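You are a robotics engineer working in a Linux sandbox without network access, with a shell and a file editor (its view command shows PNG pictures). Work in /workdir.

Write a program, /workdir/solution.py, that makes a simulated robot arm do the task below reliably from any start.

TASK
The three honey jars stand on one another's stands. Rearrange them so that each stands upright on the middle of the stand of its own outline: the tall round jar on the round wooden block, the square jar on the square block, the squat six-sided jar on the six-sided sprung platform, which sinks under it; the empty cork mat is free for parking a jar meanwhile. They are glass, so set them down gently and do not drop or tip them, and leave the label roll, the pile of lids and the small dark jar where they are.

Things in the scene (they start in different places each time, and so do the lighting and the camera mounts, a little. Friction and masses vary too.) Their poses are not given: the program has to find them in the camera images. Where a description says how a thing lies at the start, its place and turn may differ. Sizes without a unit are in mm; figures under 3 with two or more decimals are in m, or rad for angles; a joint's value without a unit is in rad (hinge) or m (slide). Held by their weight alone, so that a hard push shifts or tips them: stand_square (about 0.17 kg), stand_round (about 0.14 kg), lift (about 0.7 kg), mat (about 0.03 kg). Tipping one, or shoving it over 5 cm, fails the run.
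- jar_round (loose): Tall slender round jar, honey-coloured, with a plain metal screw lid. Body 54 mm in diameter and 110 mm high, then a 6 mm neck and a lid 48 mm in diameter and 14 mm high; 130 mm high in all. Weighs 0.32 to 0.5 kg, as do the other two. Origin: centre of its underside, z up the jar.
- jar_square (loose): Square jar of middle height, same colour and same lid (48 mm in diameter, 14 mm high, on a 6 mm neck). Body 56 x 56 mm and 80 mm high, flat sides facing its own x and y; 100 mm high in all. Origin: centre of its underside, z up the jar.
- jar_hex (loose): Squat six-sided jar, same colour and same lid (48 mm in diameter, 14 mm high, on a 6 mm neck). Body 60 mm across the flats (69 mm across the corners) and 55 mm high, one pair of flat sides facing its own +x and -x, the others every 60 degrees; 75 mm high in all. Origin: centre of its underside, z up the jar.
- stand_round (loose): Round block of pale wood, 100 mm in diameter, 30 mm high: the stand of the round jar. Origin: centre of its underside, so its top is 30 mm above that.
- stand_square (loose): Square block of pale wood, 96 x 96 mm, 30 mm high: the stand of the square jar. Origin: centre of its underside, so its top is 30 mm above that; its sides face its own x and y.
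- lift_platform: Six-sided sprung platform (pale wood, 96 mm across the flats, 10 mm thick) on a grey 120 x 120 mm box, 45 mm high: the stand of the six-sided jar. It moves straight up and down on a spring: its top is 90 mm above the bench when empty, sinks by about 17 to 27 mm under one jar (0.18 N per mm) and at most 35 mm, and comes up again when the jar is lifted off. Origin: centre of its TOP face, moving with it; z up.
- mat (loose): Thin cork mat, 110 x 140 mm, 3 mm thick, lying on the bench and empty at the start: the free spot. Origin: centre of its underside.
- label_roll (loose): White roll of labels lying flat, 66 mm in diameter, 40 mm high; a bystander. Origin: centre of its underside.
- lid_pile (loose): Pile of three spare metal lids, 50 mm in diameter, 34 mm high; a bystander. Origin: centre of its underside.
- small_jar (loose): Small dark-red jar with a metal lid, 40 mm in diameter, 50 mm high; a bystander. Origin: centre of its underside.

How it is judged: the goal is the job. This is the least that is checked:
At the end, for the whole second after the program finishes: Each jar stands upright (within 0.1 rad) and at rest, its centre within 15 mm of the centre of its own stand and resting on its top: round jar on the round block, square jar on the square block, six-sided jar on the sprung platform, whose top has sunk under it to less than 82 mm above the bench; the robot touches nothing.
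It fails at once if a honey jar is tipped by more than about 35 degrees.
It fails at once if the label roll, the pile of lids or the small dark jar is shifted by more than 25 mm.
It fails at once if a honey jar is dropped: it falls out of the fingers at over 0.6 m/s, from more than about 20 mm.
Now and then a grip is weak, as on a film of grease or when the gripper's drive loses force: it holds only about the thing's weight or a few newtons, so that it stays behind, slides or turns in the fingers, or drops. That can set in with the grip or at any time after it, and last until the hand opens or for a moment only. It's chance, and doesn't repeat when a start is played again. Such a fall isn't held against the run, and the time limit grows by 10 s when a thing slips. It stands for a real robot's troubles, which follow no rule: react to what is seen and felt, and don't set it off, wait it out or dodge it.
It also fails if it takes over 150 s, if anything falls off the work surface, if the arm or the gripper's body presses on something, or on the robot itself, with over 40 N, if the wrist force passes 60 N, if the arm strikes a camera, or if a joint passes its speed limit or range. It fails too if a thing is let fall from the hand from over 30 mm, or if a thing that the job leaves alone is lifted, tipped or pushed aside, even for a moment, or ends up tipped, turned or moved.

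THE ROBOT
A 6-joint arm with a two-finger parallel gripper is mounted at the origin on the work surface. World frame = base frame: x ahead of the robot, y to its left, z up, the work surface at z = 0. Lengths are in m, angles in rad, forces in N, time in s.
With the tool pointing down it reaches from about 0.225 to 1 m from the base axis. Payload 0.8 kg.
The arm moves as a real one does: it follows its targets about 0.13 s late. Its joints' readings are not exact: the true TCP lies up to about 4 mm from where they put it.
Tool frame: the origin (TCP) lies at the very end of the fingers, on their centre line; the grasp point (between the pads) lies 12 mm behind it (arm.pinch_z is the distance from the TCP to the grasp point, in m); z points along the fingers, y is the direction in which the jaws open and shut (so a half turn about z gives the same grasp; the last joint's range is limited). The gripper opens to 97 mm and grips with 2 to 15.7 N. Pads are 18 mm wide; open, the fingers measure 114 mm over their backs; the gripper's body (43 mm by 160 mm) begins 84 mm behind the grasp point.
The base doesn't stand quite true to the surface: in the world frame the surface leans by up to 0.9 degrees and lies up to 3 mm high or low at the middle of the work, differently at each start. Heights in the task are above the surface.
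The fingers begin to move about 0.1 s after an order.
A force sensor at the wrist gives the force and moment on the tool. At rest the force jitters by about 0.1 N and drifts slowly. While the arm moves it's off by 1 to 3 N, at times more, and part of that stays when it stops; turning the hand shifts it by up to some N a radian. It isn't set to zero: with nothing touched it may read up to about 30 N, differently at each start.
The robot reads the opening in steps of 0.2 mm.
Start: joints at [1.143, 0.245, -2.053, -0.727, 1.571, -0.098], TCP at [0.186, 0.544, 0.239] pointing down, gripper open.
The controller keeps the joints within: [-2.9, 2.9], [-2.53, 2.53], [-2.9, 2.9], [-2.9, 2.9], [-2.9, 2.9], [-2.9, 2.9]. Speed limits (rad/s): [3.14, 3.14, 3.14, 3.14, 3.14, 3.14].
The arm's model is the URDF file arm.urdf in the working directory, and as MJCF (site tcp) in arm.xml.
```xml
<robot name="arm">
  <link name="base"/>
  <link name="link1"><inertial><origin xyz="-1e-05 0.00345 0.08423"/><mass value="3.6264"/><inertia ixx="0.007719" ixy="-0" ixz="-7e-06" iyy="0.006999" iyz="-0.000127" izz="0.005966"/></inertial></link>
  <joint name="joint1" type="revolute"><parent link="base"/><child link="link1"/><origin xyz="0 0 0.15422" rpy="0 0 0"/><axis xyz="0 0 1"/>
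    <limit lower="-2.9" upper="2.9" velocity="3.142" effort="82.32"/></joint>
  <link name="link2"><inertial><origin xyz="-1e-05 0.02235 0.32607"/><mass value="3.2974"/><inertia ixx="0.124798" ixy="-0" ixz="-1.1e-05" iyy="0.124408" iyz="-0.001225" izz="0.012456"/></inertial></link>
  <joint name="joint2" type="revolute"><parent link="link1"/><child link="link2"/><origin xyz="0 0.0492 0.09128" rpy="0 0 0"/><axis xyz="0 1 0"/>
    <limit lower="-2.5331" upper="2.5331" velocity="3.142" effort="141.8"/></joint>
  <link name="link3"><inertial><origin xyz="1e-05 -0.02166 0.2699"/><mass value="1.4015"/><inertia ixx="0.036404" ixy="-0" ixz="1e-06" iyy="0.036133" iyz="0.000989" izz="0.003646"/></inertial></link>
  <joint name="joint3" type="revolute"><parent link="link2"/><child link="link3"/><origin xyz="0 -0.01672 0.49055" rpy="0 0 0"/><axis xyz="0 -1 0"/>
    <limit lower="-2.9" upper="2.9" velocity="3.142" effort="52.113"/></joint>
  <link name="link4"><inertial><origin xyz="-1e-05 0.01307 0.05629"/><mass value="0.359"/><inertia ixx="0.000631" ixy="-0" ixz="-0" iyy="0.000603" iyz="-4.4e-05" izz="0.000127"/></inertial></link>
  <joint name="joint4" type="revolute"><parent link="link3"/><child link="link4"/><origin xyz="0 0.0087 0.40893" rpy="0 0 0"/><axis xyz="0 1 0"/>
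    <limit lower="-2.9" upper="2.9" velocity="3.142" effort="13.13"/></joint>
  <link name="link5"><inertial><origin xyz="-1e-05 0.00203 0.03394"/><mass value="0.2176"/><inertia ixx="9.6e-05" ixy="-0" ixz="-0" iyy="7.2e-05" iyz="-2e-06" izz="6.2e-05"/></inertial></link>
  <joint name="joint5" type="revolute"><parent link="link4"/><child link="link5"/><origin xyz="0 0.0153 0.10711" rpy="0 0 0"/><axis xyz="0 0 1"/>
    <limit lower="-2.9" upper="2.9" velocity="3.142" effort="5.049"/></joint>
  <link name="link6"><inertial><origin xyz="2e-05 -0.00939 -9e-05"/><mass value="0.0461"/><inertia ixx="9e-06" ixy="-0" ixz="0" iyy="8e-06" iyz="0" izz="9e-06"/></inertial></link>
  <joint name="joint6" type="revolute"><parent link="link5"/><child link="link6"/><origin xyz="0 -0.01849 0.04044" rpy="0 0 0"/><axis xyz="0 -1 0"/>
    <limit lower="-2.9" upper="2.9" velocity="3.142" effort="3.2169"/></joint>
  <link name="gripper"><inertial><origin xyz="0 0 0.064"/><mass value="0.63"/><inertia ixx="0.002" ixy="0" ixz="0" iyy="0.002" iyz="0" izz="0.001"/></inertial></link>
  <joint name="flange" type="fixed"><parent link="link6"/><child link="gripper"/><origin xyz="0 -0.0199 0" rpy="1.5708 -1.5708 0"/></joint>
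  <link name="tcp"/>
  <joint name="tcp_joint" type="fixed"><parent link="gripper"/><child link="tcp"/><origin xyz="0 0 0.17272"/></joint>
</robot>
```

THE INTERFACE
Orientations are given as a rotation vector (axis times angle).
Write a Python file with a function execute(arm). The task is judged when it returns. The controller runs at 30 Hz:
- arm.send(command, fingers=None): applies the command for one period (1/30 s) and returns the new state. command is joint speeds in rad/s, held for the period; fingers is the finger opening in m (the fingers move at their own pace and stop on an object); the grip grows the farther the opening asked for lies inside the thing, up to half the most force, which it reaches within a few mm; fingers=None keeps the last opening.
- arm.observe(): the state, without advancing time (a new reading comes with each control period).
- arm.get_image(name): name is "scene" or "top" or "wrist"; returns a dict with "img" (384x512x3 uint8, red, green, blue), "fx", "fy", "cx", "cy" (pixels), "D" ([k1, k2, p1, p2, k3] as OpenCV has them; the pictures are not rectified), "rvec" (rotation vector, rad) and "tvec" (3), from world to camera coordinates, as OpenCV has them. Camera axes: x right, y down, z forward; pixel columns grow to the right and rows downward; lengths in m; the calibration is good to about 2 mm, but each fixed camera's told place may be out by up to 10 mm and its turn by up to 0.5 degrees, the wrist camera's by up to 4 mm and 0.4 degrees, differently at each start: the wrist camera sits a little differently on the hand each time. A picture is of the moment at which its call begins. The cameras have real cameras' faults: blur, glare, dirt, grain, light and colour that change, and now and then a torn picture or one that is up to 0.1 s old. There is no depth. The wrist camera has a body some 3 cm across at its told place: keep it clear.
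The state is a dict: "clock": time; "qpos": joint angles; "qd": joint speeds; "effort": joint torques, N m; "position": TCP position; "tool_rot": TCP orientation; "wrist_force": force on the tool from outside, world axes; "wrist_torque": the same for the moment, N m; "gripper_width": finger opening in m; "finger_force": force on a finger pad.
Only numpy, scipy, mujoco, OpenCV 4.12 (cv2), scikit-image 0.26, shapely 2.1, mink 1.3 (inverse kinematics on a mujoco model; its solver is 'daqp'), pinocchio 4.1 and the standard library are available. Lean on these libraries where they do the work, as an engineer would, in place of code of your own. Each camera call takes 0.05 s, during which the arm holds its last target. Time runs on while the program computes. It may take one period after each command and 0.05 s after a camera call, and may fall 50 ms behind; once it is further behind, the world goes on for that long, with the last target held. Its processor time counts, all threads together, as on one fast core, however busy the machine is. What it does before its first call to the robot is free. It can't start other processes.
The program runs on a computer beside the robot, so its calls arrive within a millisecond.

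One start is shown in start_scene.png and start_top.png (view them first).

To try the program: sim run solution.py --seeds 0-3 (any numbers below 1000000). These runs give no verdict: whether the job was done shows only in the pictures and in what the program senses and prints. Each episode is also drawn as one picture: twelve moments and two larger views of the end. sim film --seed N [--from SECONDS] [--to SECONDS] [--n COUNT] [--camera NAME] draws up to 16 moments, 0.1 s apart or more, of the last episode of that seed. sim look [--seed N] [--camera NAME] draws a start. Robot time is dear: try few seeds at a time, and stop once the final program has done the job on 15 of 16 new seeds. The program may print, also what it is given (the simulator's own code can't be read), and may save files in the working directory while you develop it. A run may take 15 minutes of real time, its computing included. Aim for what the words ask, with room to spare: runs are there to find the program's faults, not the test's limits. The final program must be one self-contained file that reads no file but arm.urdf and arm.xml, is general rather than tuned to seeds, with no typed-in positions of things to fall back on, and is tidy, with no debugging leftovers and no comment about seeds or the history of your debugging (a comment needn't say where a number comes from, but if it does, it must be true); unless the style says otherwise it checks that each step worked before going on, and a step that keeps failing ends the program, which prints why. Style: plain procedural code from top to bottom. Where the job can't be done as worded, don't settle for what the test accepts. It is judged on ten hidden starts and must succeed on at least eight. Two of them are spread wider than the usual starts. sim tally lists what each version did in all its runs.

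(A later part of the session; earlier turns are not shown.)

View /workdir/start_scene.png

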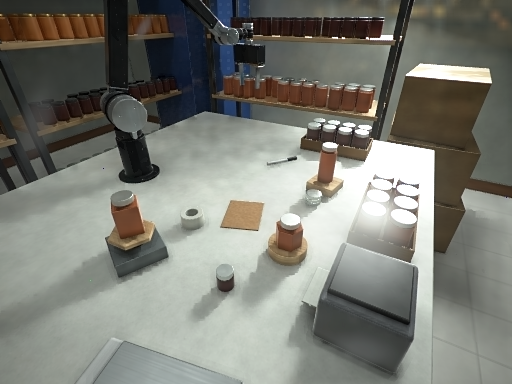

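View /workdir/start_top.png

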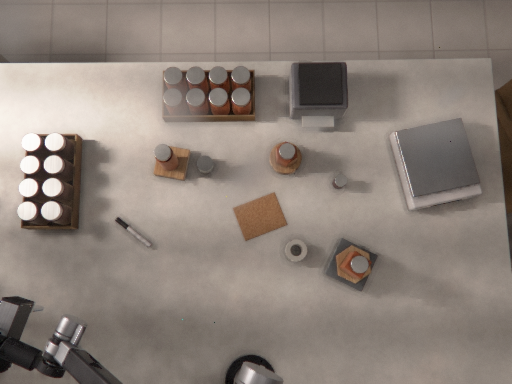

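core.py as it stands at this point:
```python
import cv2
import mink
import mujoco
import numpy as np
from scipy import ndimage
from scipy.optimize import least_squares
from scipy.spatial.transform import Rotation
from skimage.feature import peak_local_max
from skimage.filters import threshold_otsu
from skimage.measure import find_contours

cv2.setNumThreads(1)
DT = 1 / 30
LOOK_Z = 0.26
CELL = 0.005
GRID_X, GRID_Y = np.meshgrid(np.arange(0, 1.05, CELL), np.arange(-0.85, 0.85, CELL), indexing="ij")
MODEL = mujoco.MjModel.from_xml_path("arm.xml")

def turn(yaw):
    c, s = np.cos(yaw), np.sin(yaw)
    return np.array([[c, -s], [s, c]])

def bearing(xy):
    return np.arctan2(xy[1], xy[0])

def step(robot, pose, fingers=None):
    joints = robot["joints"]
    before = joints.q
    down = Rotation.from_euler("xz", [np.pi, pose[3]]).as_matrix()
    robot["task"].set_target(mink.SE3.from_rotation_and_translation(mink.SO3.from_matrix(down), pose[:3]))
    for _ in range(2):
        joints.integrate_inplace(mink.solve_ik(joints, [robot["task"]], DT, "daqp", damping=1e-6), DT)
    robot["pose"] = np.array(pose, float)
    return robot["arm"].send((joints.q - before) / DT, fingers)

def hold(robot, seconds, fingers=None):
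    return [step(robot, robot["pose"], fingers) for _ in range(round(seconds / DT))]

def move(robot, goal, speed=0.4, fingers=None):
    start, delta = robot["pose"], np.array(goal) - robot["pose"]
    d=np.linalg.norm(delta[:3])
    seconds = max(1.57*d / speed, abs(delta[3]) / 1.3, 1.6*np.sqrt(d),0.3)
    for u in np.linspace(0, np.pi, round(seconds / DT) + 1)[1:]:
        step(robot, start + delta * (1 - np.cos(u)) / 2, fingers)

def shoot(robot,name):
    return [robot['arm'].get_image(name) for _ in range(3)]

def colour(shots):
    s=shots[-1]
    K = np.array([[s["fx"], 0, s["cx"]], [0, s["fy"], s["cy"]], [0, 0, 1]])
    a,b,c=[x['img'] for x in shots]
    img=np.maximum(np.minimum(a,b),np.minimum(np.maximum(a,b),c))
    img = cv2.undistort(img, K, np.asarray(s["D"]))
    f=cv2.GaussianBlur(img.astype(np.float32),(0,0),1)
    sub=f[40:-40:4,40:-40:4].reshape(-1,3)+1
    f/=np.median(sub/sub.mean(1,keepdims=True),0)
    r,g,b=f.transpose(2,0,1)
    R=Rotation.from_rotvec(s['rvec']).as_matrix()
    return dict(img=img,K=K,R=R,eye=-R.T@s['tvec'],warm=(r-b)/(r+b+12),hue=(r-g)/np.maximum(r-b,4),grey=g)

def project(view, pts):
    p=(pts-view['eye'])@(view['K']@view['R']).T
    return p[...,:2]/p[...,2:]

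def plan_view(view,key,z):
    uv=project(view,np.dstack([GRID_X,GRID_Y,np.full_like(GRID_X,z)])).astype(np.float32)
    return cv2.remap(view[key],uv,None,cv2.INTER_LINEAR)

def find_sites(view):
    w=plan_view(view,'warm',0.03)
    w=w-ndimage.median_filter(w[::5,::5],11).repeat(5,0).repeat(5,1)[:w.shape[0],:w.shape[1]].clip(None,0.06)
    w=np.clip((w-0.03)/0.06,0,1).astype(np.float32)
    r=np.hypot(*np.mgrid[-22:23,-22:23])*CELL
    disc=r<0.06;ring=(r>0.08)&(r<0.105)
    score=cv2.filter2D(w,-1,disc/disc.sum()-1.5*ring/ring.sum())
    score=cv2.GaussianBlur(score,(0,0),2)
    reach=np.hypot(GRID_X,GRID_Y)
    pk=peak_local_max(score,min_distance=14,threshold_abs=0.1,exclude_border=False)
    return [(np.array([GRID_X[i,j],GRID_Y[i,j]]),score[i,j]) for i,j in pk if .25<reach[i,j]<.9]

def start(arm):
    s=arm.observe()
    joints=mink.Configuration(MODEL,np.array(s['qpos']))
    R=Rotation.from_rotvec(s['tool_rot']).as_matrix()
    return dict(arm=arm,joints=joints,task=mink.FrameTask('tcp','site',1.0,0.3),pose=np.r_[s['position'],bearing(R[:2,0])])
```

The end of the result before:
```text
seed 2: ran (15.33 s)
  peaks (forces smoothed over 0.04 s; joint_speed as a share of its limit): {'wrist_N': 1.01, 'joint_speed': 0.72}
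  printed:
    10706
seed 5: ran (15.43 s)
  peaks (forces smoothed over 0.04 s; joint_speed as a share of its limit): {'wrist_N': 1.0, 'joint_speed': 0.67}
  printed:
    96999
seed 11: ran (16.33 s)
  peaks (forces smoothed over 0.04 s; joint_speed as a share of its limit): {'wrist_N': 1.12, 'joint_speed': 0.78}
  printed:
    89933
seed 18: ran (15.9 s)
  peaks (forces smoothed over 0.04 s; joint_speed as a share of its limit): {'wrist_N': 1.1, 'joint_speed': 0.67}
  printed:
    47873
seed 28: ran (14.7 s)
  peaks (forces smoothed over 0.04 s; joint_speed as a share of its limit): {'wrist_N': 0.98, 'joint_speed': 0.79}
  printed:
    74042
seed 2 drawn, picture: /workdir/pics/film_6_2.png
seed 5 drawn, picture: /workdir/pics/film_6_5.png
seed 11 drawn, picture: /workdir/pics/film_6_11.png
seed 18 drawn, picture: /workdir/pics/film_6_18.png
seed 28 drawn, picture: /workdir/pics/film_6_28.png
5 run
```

```bash
cd /workdir; cat > t3.py <<'E'
from core import *
import pickle,glob
rows=[]
J=lambda a:cv2.applyColorMap(np.uint8(np.clip(a,0,1)*255),cv2.COLORMAP_JET)
for f in sorted(glob.glob('data/s*.pkl')):
    top,scene,out=pickle.load(open(f,'rb'))
    a=[];b=[];
    for xy,yaw,vs in out[1:]:
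        v=colour(vs[0]);u=project(v,np.r_[xy,.05]).astype(int)
        sl=(slice(20,260),slice(u[0]-110,u[0]+110))
        a+=[v['img'][...,::-1][sl],J((v['hue']-.3)/.5*(v['warm']>.08)+(v['warm']<=.08)*v['warm'])[sl]]
    rows.append(np.hstack(a))
cv2.imwrite('/tmp/m.png',np.vstack(rows))
E
python t3.py
```

View /tmp/m.png

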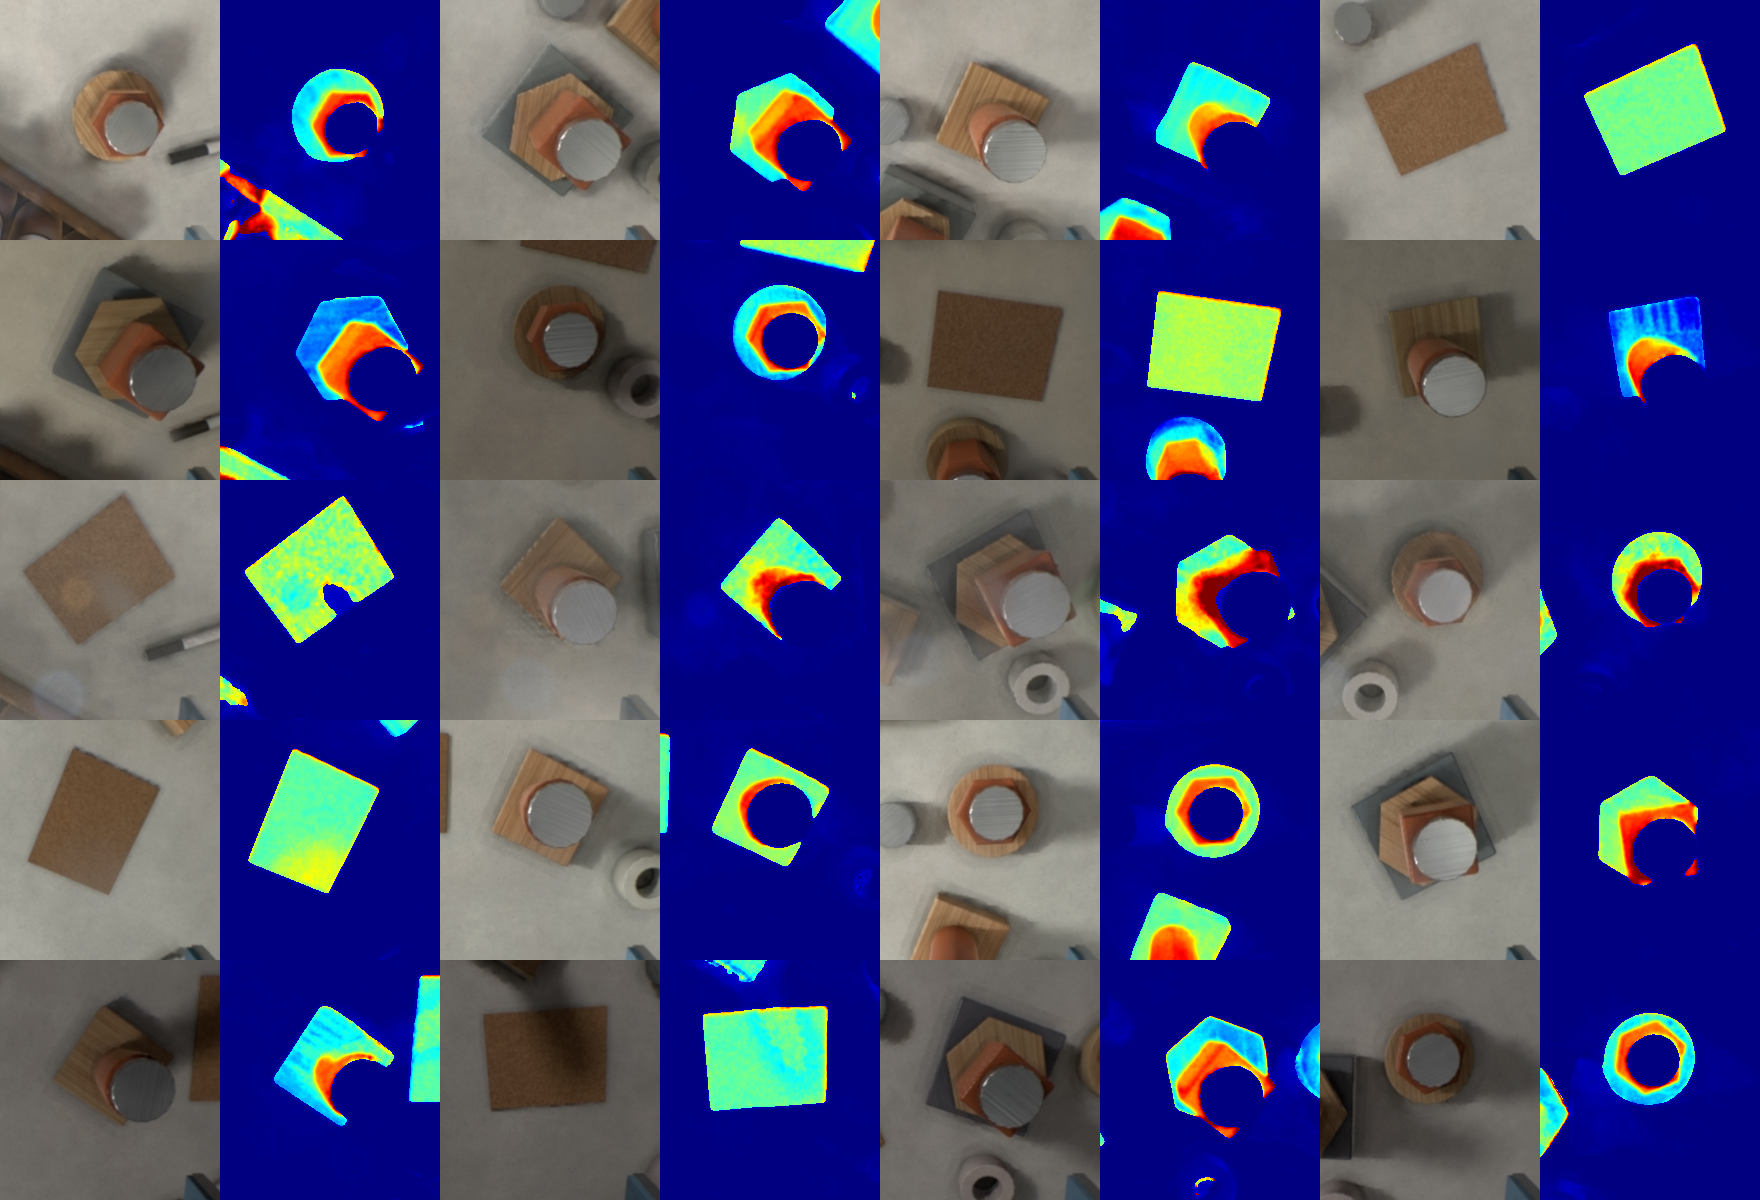

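```bash
cd /workdir; cat > fit.py <<'E'
def ring(sides, across):
    angles = (np.arange(sides) + 0.5) * 2 * np.pi / sides
    radius = across / 2 / (np.cos(np.pi / sides) if sides <= 6 else 0.998)
    return radius * np.c_[np.cos(angles), np.sin(angles)]

LID = ring(32, 0.048)
JARS = {
    "round": dict(plan=ring(32, 0.054), width=0.054, body=0.110, grip=0.065, period=0),
    "square": dict(plan=ring(4, 0.056), width=0.056, body=0.080, grip=0.040, period=np.pi / 2),
    "hex": dict(plan=ring(6, 0.060), width=0.060, body=0.055, grip=0.025, period=np.pi / 3),
}
STANDS = {
    "round": dict(plan=ring(32, 0.100), thick=0.030, top=0.030, period=0),
    "square": dict(plan=ring(4, 0.096), thick=0.030, top=0.030, period=np.pi / 2),
    "hex": dict(plan=ring(6, 0.096), thick=0.010, top=0.068, period=np.pi / 3),
    "mat": dict(plan=ring(4, 1) * [0.110, 0.140], thick=0.003, top=0.003, period=np.pi),
}

def silhouette(view, plan, pose, low, high):
    flat = plan @ turn(pose[3]).T + pose[:2]
    corners = np.vstack([np.c_[flat, np.full(len(flat), pose[2] + z)] for z in (low, high)])
    pixels = project(view, corners)
    return pixels[cv2.convexHull(pixels.astype(np.float32), returnPoints=False)[:, 0]]

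def outside(polygon, points):
    edges = np.roll(polygon, -1, 0) - polygon
    normals = edges[:, ::-1] * [1, -1] / np.linalg.norm(edges, axis=1, keepdims=True)
    return (points @ normals.T - (polygon * normals).sum(1)).max(1)

def jar_distances(view, kind, pose, points):
    body = JARS[kind]["body"]
    return (outside(silhouette(view, JARS[kind]["plan"], pose, 0, body), points),
            outside(silhouette(view, LID, pose, body + 0.006, body + 0.020), points))

def borders(field, level, region):
    lines = [c for c in find_contours(field, level, mask=region) if len(c) > 25]
    return np.vstack(lines + [np.zeros((0, 2))])[::3, ::-1]

def trace(view, xy):
    def area(radius, high):
        mask = np.zeros(view["warm"].shape, np.uint8)
        hull = silhouette(view, ring(16, 2 * radius), np.r_[xy, 0, 0], 0, high)
        return cv2.fillConvexPoly(mask, hull.astype(np.int32), 1) > 0
    core, near = area(0.04, 0.07), area(0.105, 0.05) | area(0.055, 0.17)
    warm = view["warm"]
    level = max(np.percentile(warm[core],75)*.8, 0.08)
    peak = np.clip(ndimage.maximum_filter(warm, 9), 0.6 * level, level)
    share = np.minimum(warm / peak, 1)
    labels = ndimage.label((share > 0.5) & near)[0]
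    count=np.bincount(labels[core],minlength=labels.max()+1);count[0]=0
    blob = (count>0.15*np.bincount(labels.ravel()))[labels]
    region = ndimage.binary_dilation(blob, iterations=3) & near
    inner = ndimage.binary_erosion(blob, iterations=2)
    if inner.sum()<300:
        view['wood']=view['honey']=np.zeros((0,2));return
    hue = np.clip(view["hue"], 0.3, 0.85)
    split = threshold_otsu(hue[inner])
    view['contrast']=hue[inner&(hue>split)].mean()-hue[inner&(hue<=split)].mean();view['split']=split
    view["wood"] = borders(share, 0.5, region)
    view["honey"] = borders(np.minimum(share - 0.5, (hue - split) * 5), 0, region)

def fit(residual, starts):
    best=None
    for x in starts:
        for scale in (6, 1.5):
            r = least_squares(residual, x, loss="cauchy", f_scale=scale, x_scale=[1, 1, 3, 30], max_nfev=12, ftol=1e-3)
            x = r.x
        if best is None or r.cost<best.cost: best=r
    return best.x, np.mean(1/(1+(best.fun/1.5)**2))

def yaws(period):
    return np.arange(0,max(period,.1),np.pi/6+1e-6)

def fit_jar(views, xy, kind, z):
    def residual(pose):
        parts=[]
        for view in views:
            body, lid = jar_distances(view, kind, pose, view["honey"])
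            parts.append(np.maximum(body, -lid))
        return np.concatenate(parts+[[0.01*pose[3]]])
    return fit(residual,[np.r_[xy,z,a] for a in yaws(JARS[kind]['period'])])

def fit_stand(views, xy, kind, jar):
    shape=STANDS[kind]
    pts=[]
    for view in views:
        p=view['wood']
        if jar: p=p[np.minimum(*jar_distances(view,*jar,p))>3]
        pts.append(p)
    def residual(pose):
        return np.concatenate([outside(silhouette(v,shape['plan'],pose,-shape['thick'],0),p) for v,p in zip(views,pts)]+[[0.01*pose[3]]])
    return fit(residual,[np.r_[xy,shape['top'],a] for a in yaws(shape['period'])])
E
cat > t4.py <<'E'
from core import *
exec(open('fit.py').read())
import pickle,glob,time
np.set_printoptions(precision=1,suppress=True)
rows=[]
F=lambda p:str(p*[1e3,1e3,1e3,57.3])
for f in sorted(glob.glob('data/s*.pkl')):
    top,scene,out=pickle.load(open(f,'rb'));print(f)
    a=[]
    for xy,yaw,vs in out:
        t=time.process_time()
        views=[colour(v) for v in vs]
        for v in views: trace(v,xy)
        t1=time.process_time()
        js={k:fit_jar(views,xy,k,.04) for k in JARS};jk=max(js,key=lambda k:js[k][1])
        jar=(jk,js[jk][0]) if views[0]['contrast']>.09 else None
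        ss={k:fit_stand(views,xy,k,jar) for k in STANDS};sk=max(ss,key=lambda k:ss[k][1])
        print(jk,F(js[jk][0]),' '.join('%.2f'%x[1] for x in js.values()),'|',sk,F(ss[sk][0]),' '.join('%.2f'%x[1] for x in ss.values()),'c %.2f %.2f s %.2f t %.2f %.2f'%(views[0]['contrast'],views[1]['contrast'],views[0]['split'],t1-t,time.process_time()-t1))
        for v in views[:1]:
            u=project(v,np.r_[xy,.05]).astype(int);im=cv2.resize(v['img'][...,::-1],None,fx=2,fy=2)
            P=[silhouette(v,STANDS[sk]['plan'],ss[sk][0],-STANDS[sk]['thick'],0)]
            if jar: b=JARS[jk]['body'];P+=[silhouette(v,JARS[jk]['plan'],jar[1],0,b),silhouette(v,LID,jar[1],b+.006,b+.02)]
            for p in P: cv2.polylines(im,[np.int32((p*2+.5)*16)],True,(0,255,0),1,cv2.LINE_AA,4)
            for k,c in (('wood',(255,0,0)),('honey',(0,0,255))):
                for p in v[k]: cv2.circle(im,(int(p[0]*2+1),int(p[1]*2+1)),1,c,-1)
            a.append(im[70:440,2*u[0]-160:2*u[0]+200])
    rows.append(np.hstack(a))
cv2.imwrite('/tmp/m.png',np.vstack(rows))
E
python t4.py
```

View /tmp/m.png

```text
data/s10706.pkl
hex [573.6 397.1  34.3   5.1] 0.39 0.54 0.72 | round [575.7 399.4  30.2   1.4] 0.90 0.39 0.59 0.27 c 0.17 0.20 s 0.61 t 0.04 0.25
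hex [565.3 400.8  31.2   4.4] 0.39 0.50 0.66 | round [566.8 401.2  31.5   0.4] 0.87 0.42 0.59 0.27 c 0.18 0.17 s 0.60 t 0.03 0.25
square [479.   87.6  63.9  61.6] 0.39 0.69 0.47 | hex [477.6  92.9  69.1 -25.8] 0.55 0.46 0.82 0.33 c 0.15 0.17 s 0.61 t 0.03 0.25
round [606.7  -1.3  33.9 -21.5] 0.76 0.63 0.54 | square [613.5  -0.1  28.7 -24. ] 0.27 0.86 0.39 0.49 c 0.15 0.12 s 0.59 t 0.03 0.27
square [ 527.6 -304.4   59.6   83.7] 0.12 0.19 0.18 | mat [ 508.3 -302.9   -3.6   -5.3] 0.18 0.41 0.24 0.93 c 0.01 0.05 s 0.55 t 0.04 0.34
data/s47873.pkl
square [594.7 346.5  72.1  -3.6] 0.34 0.65 0.43 | hex [603.2 340.5  72.9   4.1] 0.52 0.45 0.91 0.35 c 0.23 0.25 s 0.57 t 0.03 0.22
square [587.8 349.4  71.5  -5.2] 0.40 0.70 0.47 | hex [597.1 342.5  71.2   4.1] 0.50 0.53 0.84 0.36 c 0.24 0.25 s 0.56 t 0.03 0.27
hex [507.6  -9.1  36.3  66. ] 0.34 0.53 0.69 | round [507.9 -11.3  33.5  -1.3] 0.71 0.38 0.54 0.30 c 0.18 0.19 s 0.58 t 0.03 0.26
hex [657.1 -36.4 115.2  21.1] 0.11 0.16 0.16 | mat [638.6 -46.8   5.3 -11.3] 0.16 0.38 0.23 0.93 c 0.01 0.05 s 0.57 t 0.04 0.27
round [ 407.8 -287.    35.9    3. ] 0.62 0.56 0.53 | square [ 415.6 -300.7   28.3  -24.4] 0.30 0.86 0.42 0.47 c 0.24 0.21 s 0.54 t 0.03 0.27
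data/s74042.pkl
square [584.2 380.5 100.  -21.6] 0.12 0.23 0.20 | mat [588.1 356.9   3.  -21.9] 0.18 0.47 0.24 0.94 c 0.09 0.03 s 0.60 t 0.03 0.27
square [595.1 348.9  56.5 -22.6] 0.10 0.16 0.16 | mat [590.1 352.1   3.8 -21.9] 0.18 0.39 0.24 0.97 c 0.04 0.03 s 0.57 t 0.04 0.35
round [480.1 107.3  30.8   0.7] 0.43 0.41 0.41 | square [491.7 109.3  30.5 -26.8] 0.28 0.81 0.29 0.61 c 0.17 0.20 s 0.64 t 0.03 0.23
square [538.8 -52.3  71.4  25.1] 0.36 0.62 0.51 | hex [536.4 -46.9  75.6  25.5] 0.50 0.48 0.88 0.33 c 0.20 0.20 s 0.68 t 0.03 0.25
hex [ 510.1 -206.1   30.9   44.8] 0.40 0.58 0.77 | round [ 516.9 -212.1   29.7   -1.1] 0.92 0.42 0.57 0.27 c 0.19 0.19 s 0.67 t 0.03 0.23
data/s89933.pkl
square [562.4 192.1  50.3 -14.5] 0.10 0.20 0.15 | mat [572.2 168.7  -5.5  -5.9] 0.17 0.36 0.25 0.95 c 0.04 0.03 s 0.55 t 0.03 0.24
hex [550.4 149.1  65.6  19.1] 0.11 0.16 0.17 | mat [560.9 174.5  -5.8  -6. ] 0.14 0.37 0.25 0.96 c 0.05 0.01 s 0.56 t 0.04 0.29
square [532.2 -11.   79.9 -30.2] 0.38 0.43 0.40 | mat [515.8 -32.9 -23.1 -27.1] 0.30 0.57 0.43 0.61 c 0.13 0.09 s 0.62 t 0.03 0.26
hex [687.2 -60.4  25.1  -2. ] 0.37 0.50 0.74 | round [682.7 -66.8  27.5  -0.6] 0.70 0.35 0.50 0.23 c 0.12 0.13 s 0.62 t 0.03 0.27
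square [ 337.1 -388.    60.9  -42.3] 0.40 0.64 0.52 | hex [ 339.3 -387.9   62.2  -21.2] 0.52 0.48 0.86 0.26 c 0.16 0.14 s 0.64 t 0.03 0.21
data/s96999.pkl
round [607.7 239.2  43.3   2.4] 0.71 0.59 0.56 | square [613.1 238.4  32.1 -12.7] 0.29 0.84 0.37 0.49 c 0.15 0.19 s 0.58 t 0.03 0.23
round [604.5 232.9  41.4   1.3] 0.59 0.54 0.49 | square [609.5 231.5  34.2 -13.1] 0.28 0.84 0.34 0.44 c 0.17 0.16 s 0.58 t 0.03 0.26
hex [500.  154.4  90.1   4.1] 0.11 0.18 0.18 | mat [484.1 152.2  -0.6  21.4] 0.17 0.46 0.16 0.90 c 0.03 0.03 s 0.52 t 0.03 0.28
square [529.6 -71.1  59.9  44.8] 0.36 0.62 0.43 | hex [535.3 -76.3  64.6 -26.1] 0.53 0.49 0.84 0.32 c 0.20 0.19 s 0.58 t 0.03 0.25
hex [ 531.6 -227.2   23.7   -1.5] 0.40 0.56 0.76 | round [ 523.3 -230.    21.5    0.5] 0.89 0.40 0.56 0.31 c 0.17 0.19 s 0.58 t 0.03 0.25
```

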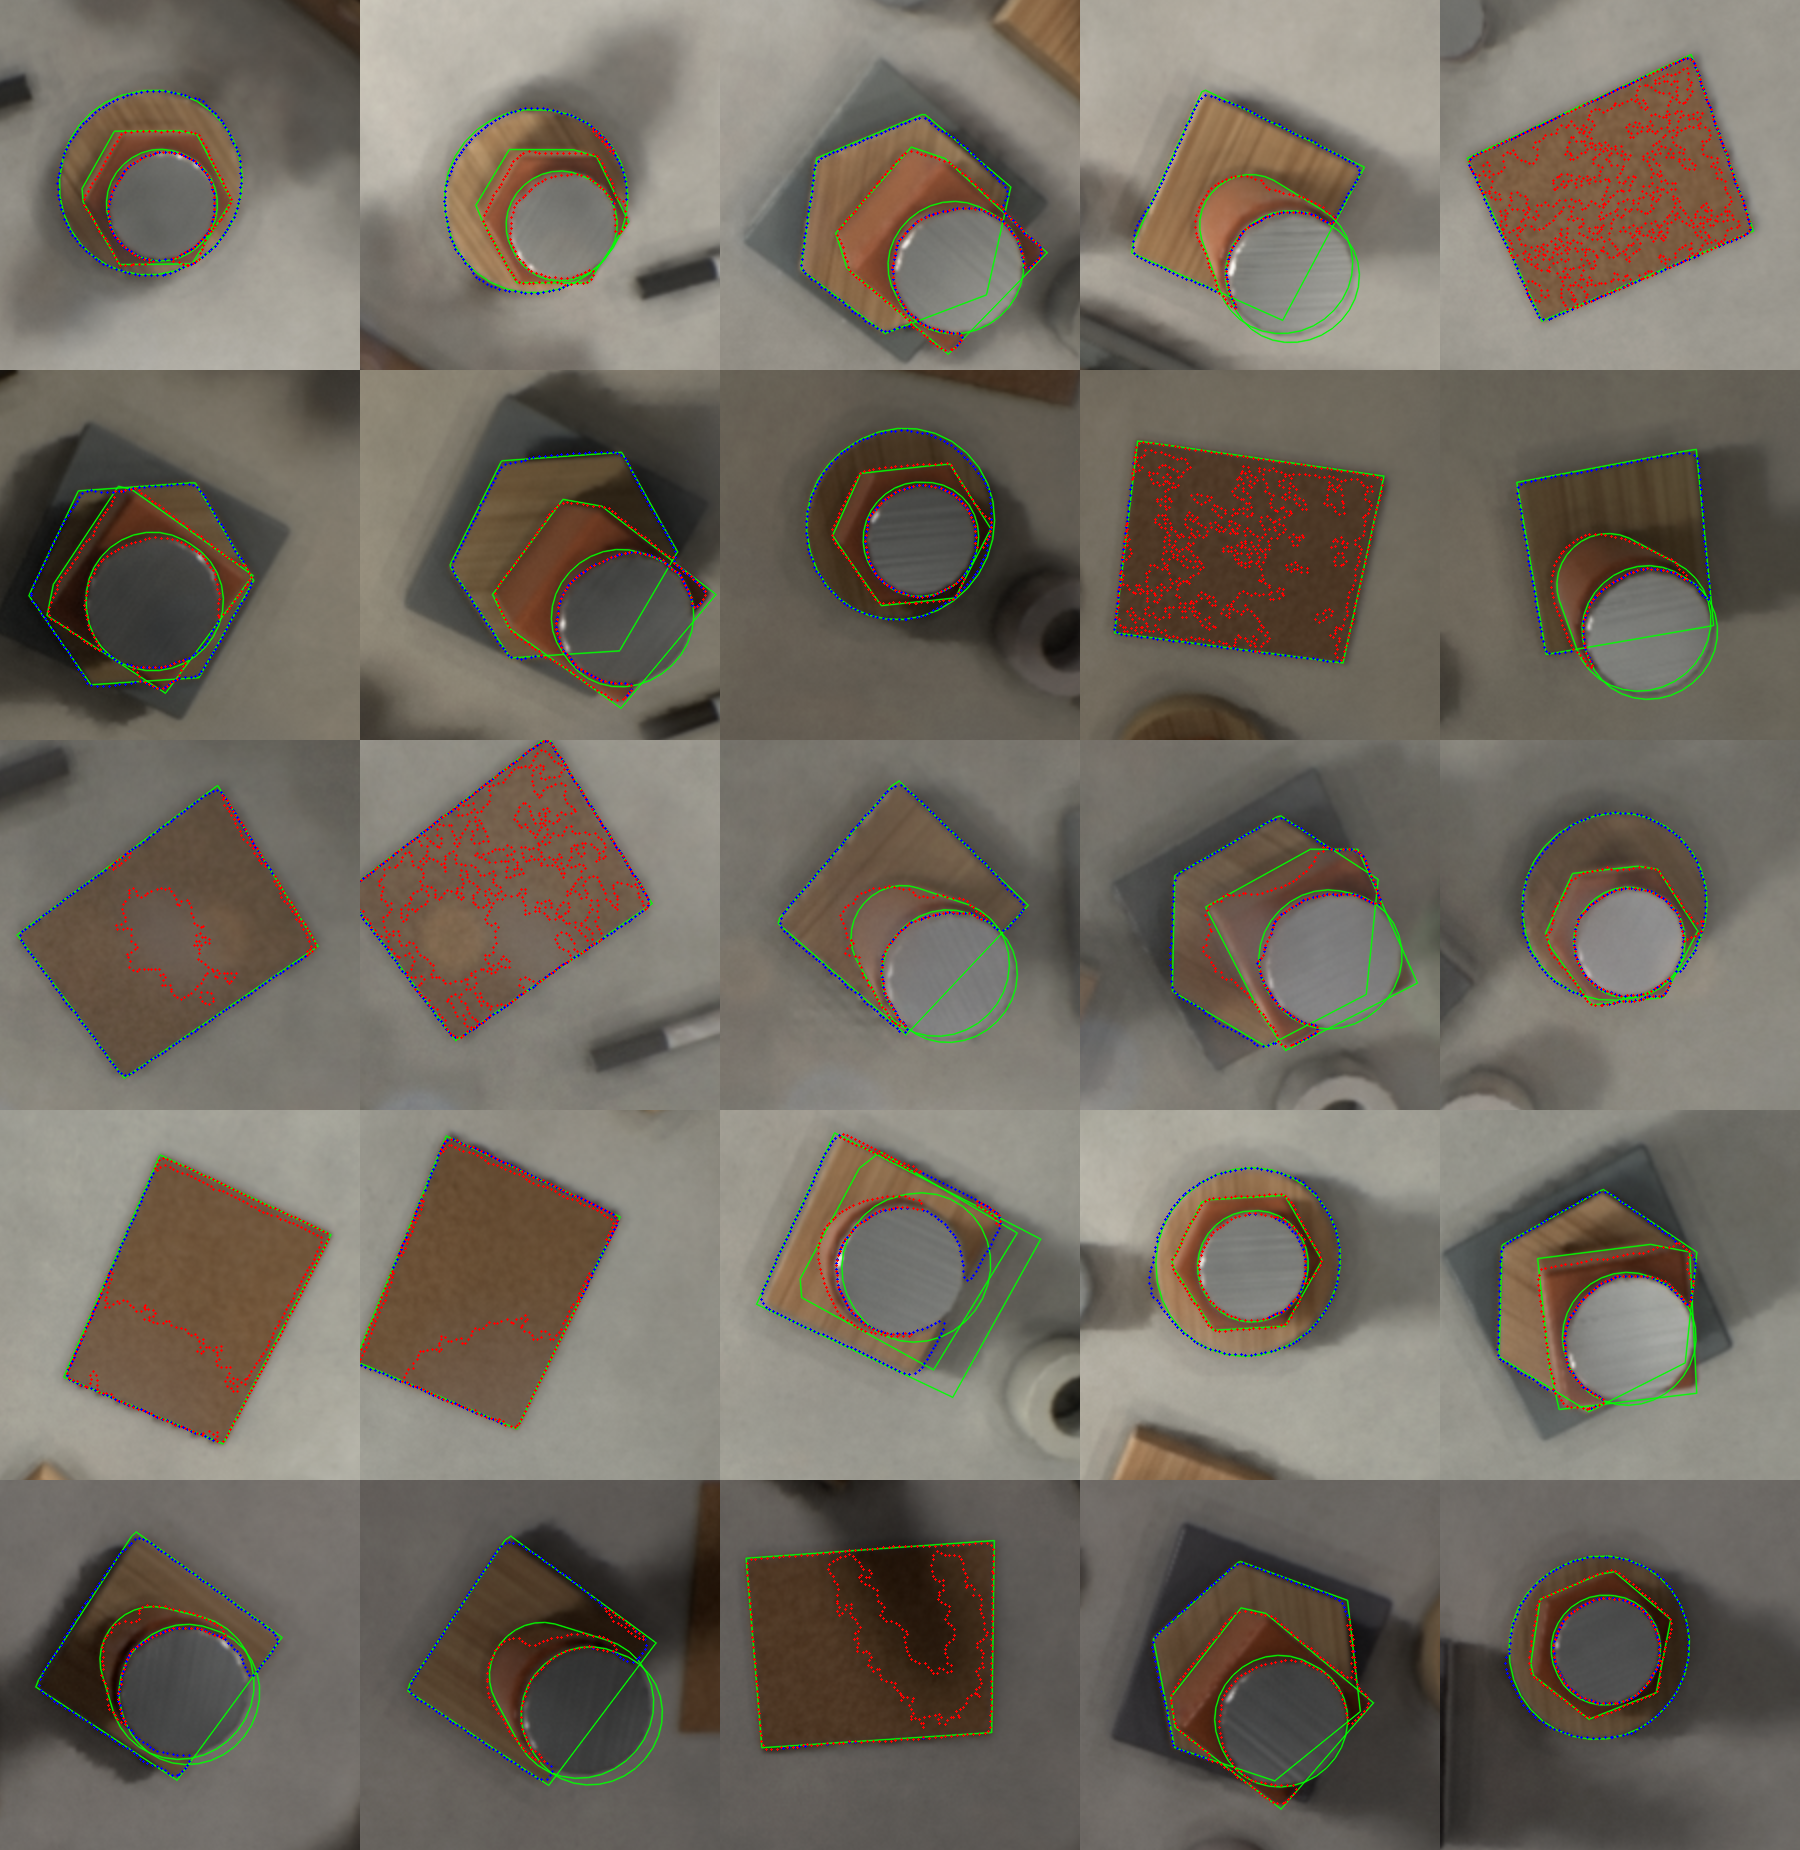

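```bash
cd /workdir; python - <<'E'
s=open('fit.py').read()
s=s[:s.index('def fit(residual')]
s+='''
def agreement(distances):
    return np.mean(1 / (1 + (distances / 1.5) ** 2))

def fit_stand(views, kind, starts, jar=None):
    shape=STANDS[kind]
    pts=[]
    for view in views:
        p=view['wood']
        if jar: p=p[np.minimum(*jar_distances(view,*jar,p))>3]
        pts.append(p)
    def residual(pose):
        return np.concatenate([outside(silhouette(v,shape['plan'],pose,-shape['thick'],0),p) for v,p in zip(views,pts)]+[[0.01*pose[3]]])
    fits=[]
    span=np.array([np.inf,np.inf,0.025 if kind=='hex' else .015,np.inf]);mid=np.array([0,0,shape['top'],0])
    for pose in starts:
        for scale in (6, 1.5):
            pose = least_squares(residual, pose, bounds=(mid-span,mid+span),loss="cauchy", f_scale=scale, x_scale=[1, 1, 3, 30], max_nfev=15, ftol=1e-3).x
        fits.append((agreement(residual(pose)),kind,pose))
    return max(fits,key=lambda f:f[0])

def rim_strength(views, centres):
    rims=centres[:,None]+np.c_[LID,np.zeros(len(LID))]
    total=0
    for view in views:
        uv=project(view,rims).astype(np.float32)
        normal=uv-uv.mean(1,keepdims=True);normal/=np.linalg.norm(normal,axis=2,keepdims=True)
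        gx,gy=[cv2.remap(g,uv,None,cv2.INTER_LINEAR) for g in view['slopes']]
        edge=np.linalg.norm(gx*normal[...,:1]+gy*normal[...,1:],axis=2)
        total=total+(edge/(edge+0.05)).mean(1)
    return total/len(views)

def lattice(centre,reach,pitch):
    axes=[c+np.arange(-round(r/pitch),round(r/pitch)+1)*pitch for c,r in zip(centre,reach)]
    return np.stack(np.meshgrid(*axes),-1).reshape(-1,3)

def fit_jar(views,kind,foot,reach):
    shape=JARS[kind]
    lift=np.array([0,0,shape['body']+.02])
    lid=foot+lift
    for span,pitch in (([reach,reach,0.003],.0015),([.003,.003,.006],.001),([.001,.001,.001],.00033)):
        centres=lattice(lid,span,pitch);strength=rim_strength(views,centres);lid=centres[strength.argmax()]
    def match(yaw):
        d=[]
        for v in views:
            body,top=jar_distances(v,kind,np.r_[lid-lift,yaw],v['honey']);d.append(body[top>2])
        return agreement(np.concatenate(d+[[9]]))
    yaws=np.arange(0,max(shape['period'],.01),.02);m=[match(y) for y in yaws]
    return strength.max(),kind,np.r_[lid-lift,yaws[np.argmax(m)]],max(m)
'''
open('fit.py','w').write(s)
s=open('core.py').read()
s=s.replace("return dict(img=img,","lg=np.log(f+15)\n    return dict(slopes=[cv2.Sobel(lg,-1,1,0,scale=1/8),cv2.Sobel(lg,-1,0,1,scale=1/8)],img=img,")
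open('core.py','w').write(s)
s=open('t4.py').read()
a=s.index("        js={");b=s.index("        for v in views[:1]")
s=s[:a]+'''        ss=[fit_stand(views,k,[np.r_[xy,sh['top'],y] for y in np.arange(0,max(sh['period'],.1),.53)]) for k,sh in STANDS.items()]
        _,sk,sp=max(ss,key=lambda f:f[0])
        js=[fit_jar(views,k,sp[:3],.03) for k in JARS];q,jk,jp,m=max(js,key=lambda f:f[0])
        jar=(jk,jp) if sk!='mat' else None
        q2,_,sp2=fit_stand(views,sk,[sp],jar)
        print(jk,F(jp),' '.join('%.2f'%x[0] for x in js),'m %.2f'%m,'|',sk,F(sp),' '.join('%.2f'%x[0] for x in ss),F(sp2),'%.2f t %.2f'%(q2,time.process_time()-t1))
'''+s[b:].replace("ss[sk][0]","sp2")
open('t4.py','w').write(s)
E
python t4.py
```

View /tmp/m.png

```text
data/s10706.pkl
hex [573.8 397.6  27.8   4.6] 0.51 0.67 0.76 m 0.60 | round [575.7 399.4  29.3   4.5] 0.58 0.25 0.32 0.19 [575.7 399.4  30.2   4.3] 0.90 t 0.42
hex [566.  399.7  31.    4.6] 0.50 0.69 0.80 m 0.54 | round [566.8 401.2  30.5   0.2] 0.56 0.26 0.35 0.19 [566.8 401.2  31.6   0.2] 0.87 t 0.39
square [479.3  87.1  62.4  61.9] 0.46 0.77 0.69 m 0.66 | hex [477.7  92.8  69.1 -25.7] 0.21 0.20 0.51 0.22 [477.6  92.9  69.3 -25.7] 0.82 t 0.42
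round [606.7  -1.6  26.6   0. ] 0.62 0.49 0.52 m 0.61 | square [613.5  -0.1  27.5  66. ] 0.23 0.64 0.27 0.35 [613.5  -0.1  28.7  66. ] 0.86 t 0.38
hex [ 494.9 -273.9   -8.3   14.9] 0.31 0.32 0.35 m 0.07 | mat [ 508.3 -302.9   -3.6   -5.3] 0.17 0.39 0.24 0.93 [ 508.3 -302.9   -3.6   -5.3] 0.93 t 0.41
data/s47873.pkl
square [594.2 346.2  67.8  88.2] 0.56 0.77 0.65 m 0.60 | hex [603.2 340.5  72.4   4.3] 0.24 0.24 0.54 0.20 [603.2 340.5  72.9   4.1] 0.91 t 0.43
square [587.  348.7  67.1  83.7] 0.50 0.75 0.60 m 0.60 | hex [597.  342.7  72.5  63.4] 0.20 0.23 0.48 0.18 [597.1 342.5  71.3  64.1] 0.85 t 0.38
hex [507.7  -9.6  29.9   3.4] 0.56 0.72 0.84 m 0.57 | round [507.7 -11.1  30.2 -12.7] 0.47 0.24 0.31 0.19 [507.8 -11.2  32.6 -12.9] 0.71 t 0.38
hex [619.1 -71.1   5.7  41.3] 0.35 0.35 0.37 m 0.06 | mat [638.6 -46.8   5.3 -11.3] 0.16 0.38 0.23 0.93 [638.6 -46.8   5.3 -11.3] 0.93 t 0.40
round [ 406.6 -287.1   24.9    0. ] 0.71 0.55 0.46 m 0.48 | square [ 415.6 -300.6   27.9   65.5] 0.25 0.62 0.26 0.34 [ 415.6 -300.7   28.3   65.5] 0.86 t 0.37
data/s74042.pkl
hex [597.3 324.5  -3.7  34.4] 0.26 0.26 0.29 m 0.06 | mat [588.1 356.9   3.  -21.9] 0.14 0.38 0.24 0.94 [588.1 356.9   3.  -21.9] 0.94 t 0.39
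square [611.1 361.5   9.2  76.8] 0.25 0.27 0.27 m 0.08 | mat [590.1 352.1   3.8 -21.9] 0.11 0.35 0.24 0.97 [590.1 352.1   3.8 -21.9] 0.97 t 0.41
round [480.7 107.5  25.    0. ] 0.67 0.48 0.37 m 0.18 | square [491.9 109.4  29.   63. ] 0.23 0.60 0.25 0.29 [491.6 109.3  30.7  63.2] 0.81 t 0.35
square [539.2 -52.4  68.2  24.1] 0.47 0.75 0.64 m 0.56 | hex [536.5 -46.9  75.2  25.8] 0.19 0.21 0.53 0.20 [536.5 -46.9  75.5  25.5] 0.88 t 0.39
hex [ 510.2 -206.3   25.    41.3] 0.41 0.64 0.80 m 0.58 | round [ 516.8 -211.9   30.     1.4] 0.58 0.28 0.33 0.21 [ 516.9 -212.1   29.9    1.5] 0.91 t 0.39
data/s89933.pkl
round [555.7 151.2   1.5   0. ] 0.32 0.30 0.32 m 0.03 | mat [572.2 168.7  -5.5  -5.9] 0.14 0.34 0.19 0.95 [572.2 168.7  -5.5  -5.9] 0.95 t 0.39
hex [582.2 205.1 -15.8  33.2] 0.31 0.31 0.32 m 0.07 | mat [560.9 174.5  -5.8  -6. ] 0.15 0.36 0.18 0.96 [560.9 174.5  -5.8  -6. ] 0.96 t 0.39
round [529.3  -9.7  19.3   0. ] 0.73 0.62 0.47 m 0.44 | square [526.8 -17.7  29.3  62.8] 0.21 0.47 0.22 0.38 [526.7 -17.6  30.9  62.9] 0.67 t 0.39
hex [687.1 -60.6  21.3  58.4] 0.56 0.73 0.85 m 0.65 | round [682.6 -67.3  25.3  15.3] 0.48 0.24 0.26 0.17 [682.8 -66.7  27.8  11.1] 0.69 t 0.39
square [ 336.9 -388.9   53.9   47. ] 0.58 0.77 0.68 m 0.53 | hex [ 339.4 -387.7   60.9   38.6] 0.29 0.22 0.56 0.22 [ 339.3 -387.9   62.4   38.8] 0.85 t 0.39
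data/s96999.pkl
round [608.4 238.5  26.2   0. ] 0.71 0.54 0.46 m 0.56 | square [613.2 238.5  30.5 -12.7] 0.24 0.60 0.25 0.31 [613.1 238.4  32.  -12.7] 0.84 t 0.37
round [604.6 232.6  27.6   0. ] 0.74 0.58 0.54 m 0.39 | square [609.8 231.4  31.6  76.9] 0.24 0.58 0.26 0.32 [609.6 231.5  33.7  76.9] 0.83 t 0.38
square [516.5 146.1   9.    6.9] 0.44 0.44 0.42 m 0.09 | mat [484.1 152.2  -0.6  21.4] 0.18 0.41 0.16 0.90 [484.1 152.2  -0.6  21.4] 0.90 t 0.40
square [529.3 -71.3  57.3  44.7] 0.55 0.82 0.77 m 0.57 | hex [535.2 -76.   67.3  33.2] 0.24 0.21 0.48 0.21 [535.3 -76.3  64.7  33.9] 0.84 t 0.39
hex [ 531.4 -227.8   21.1   58.4] 0.60 0.75 0.86 m 0.67 | round [ 523.2 -230.1   20.6    3.2] 0.55 0.25 0.24 0.18 [ 523.3 -230.    21.8    3.8] 0.87 t 0.39
```

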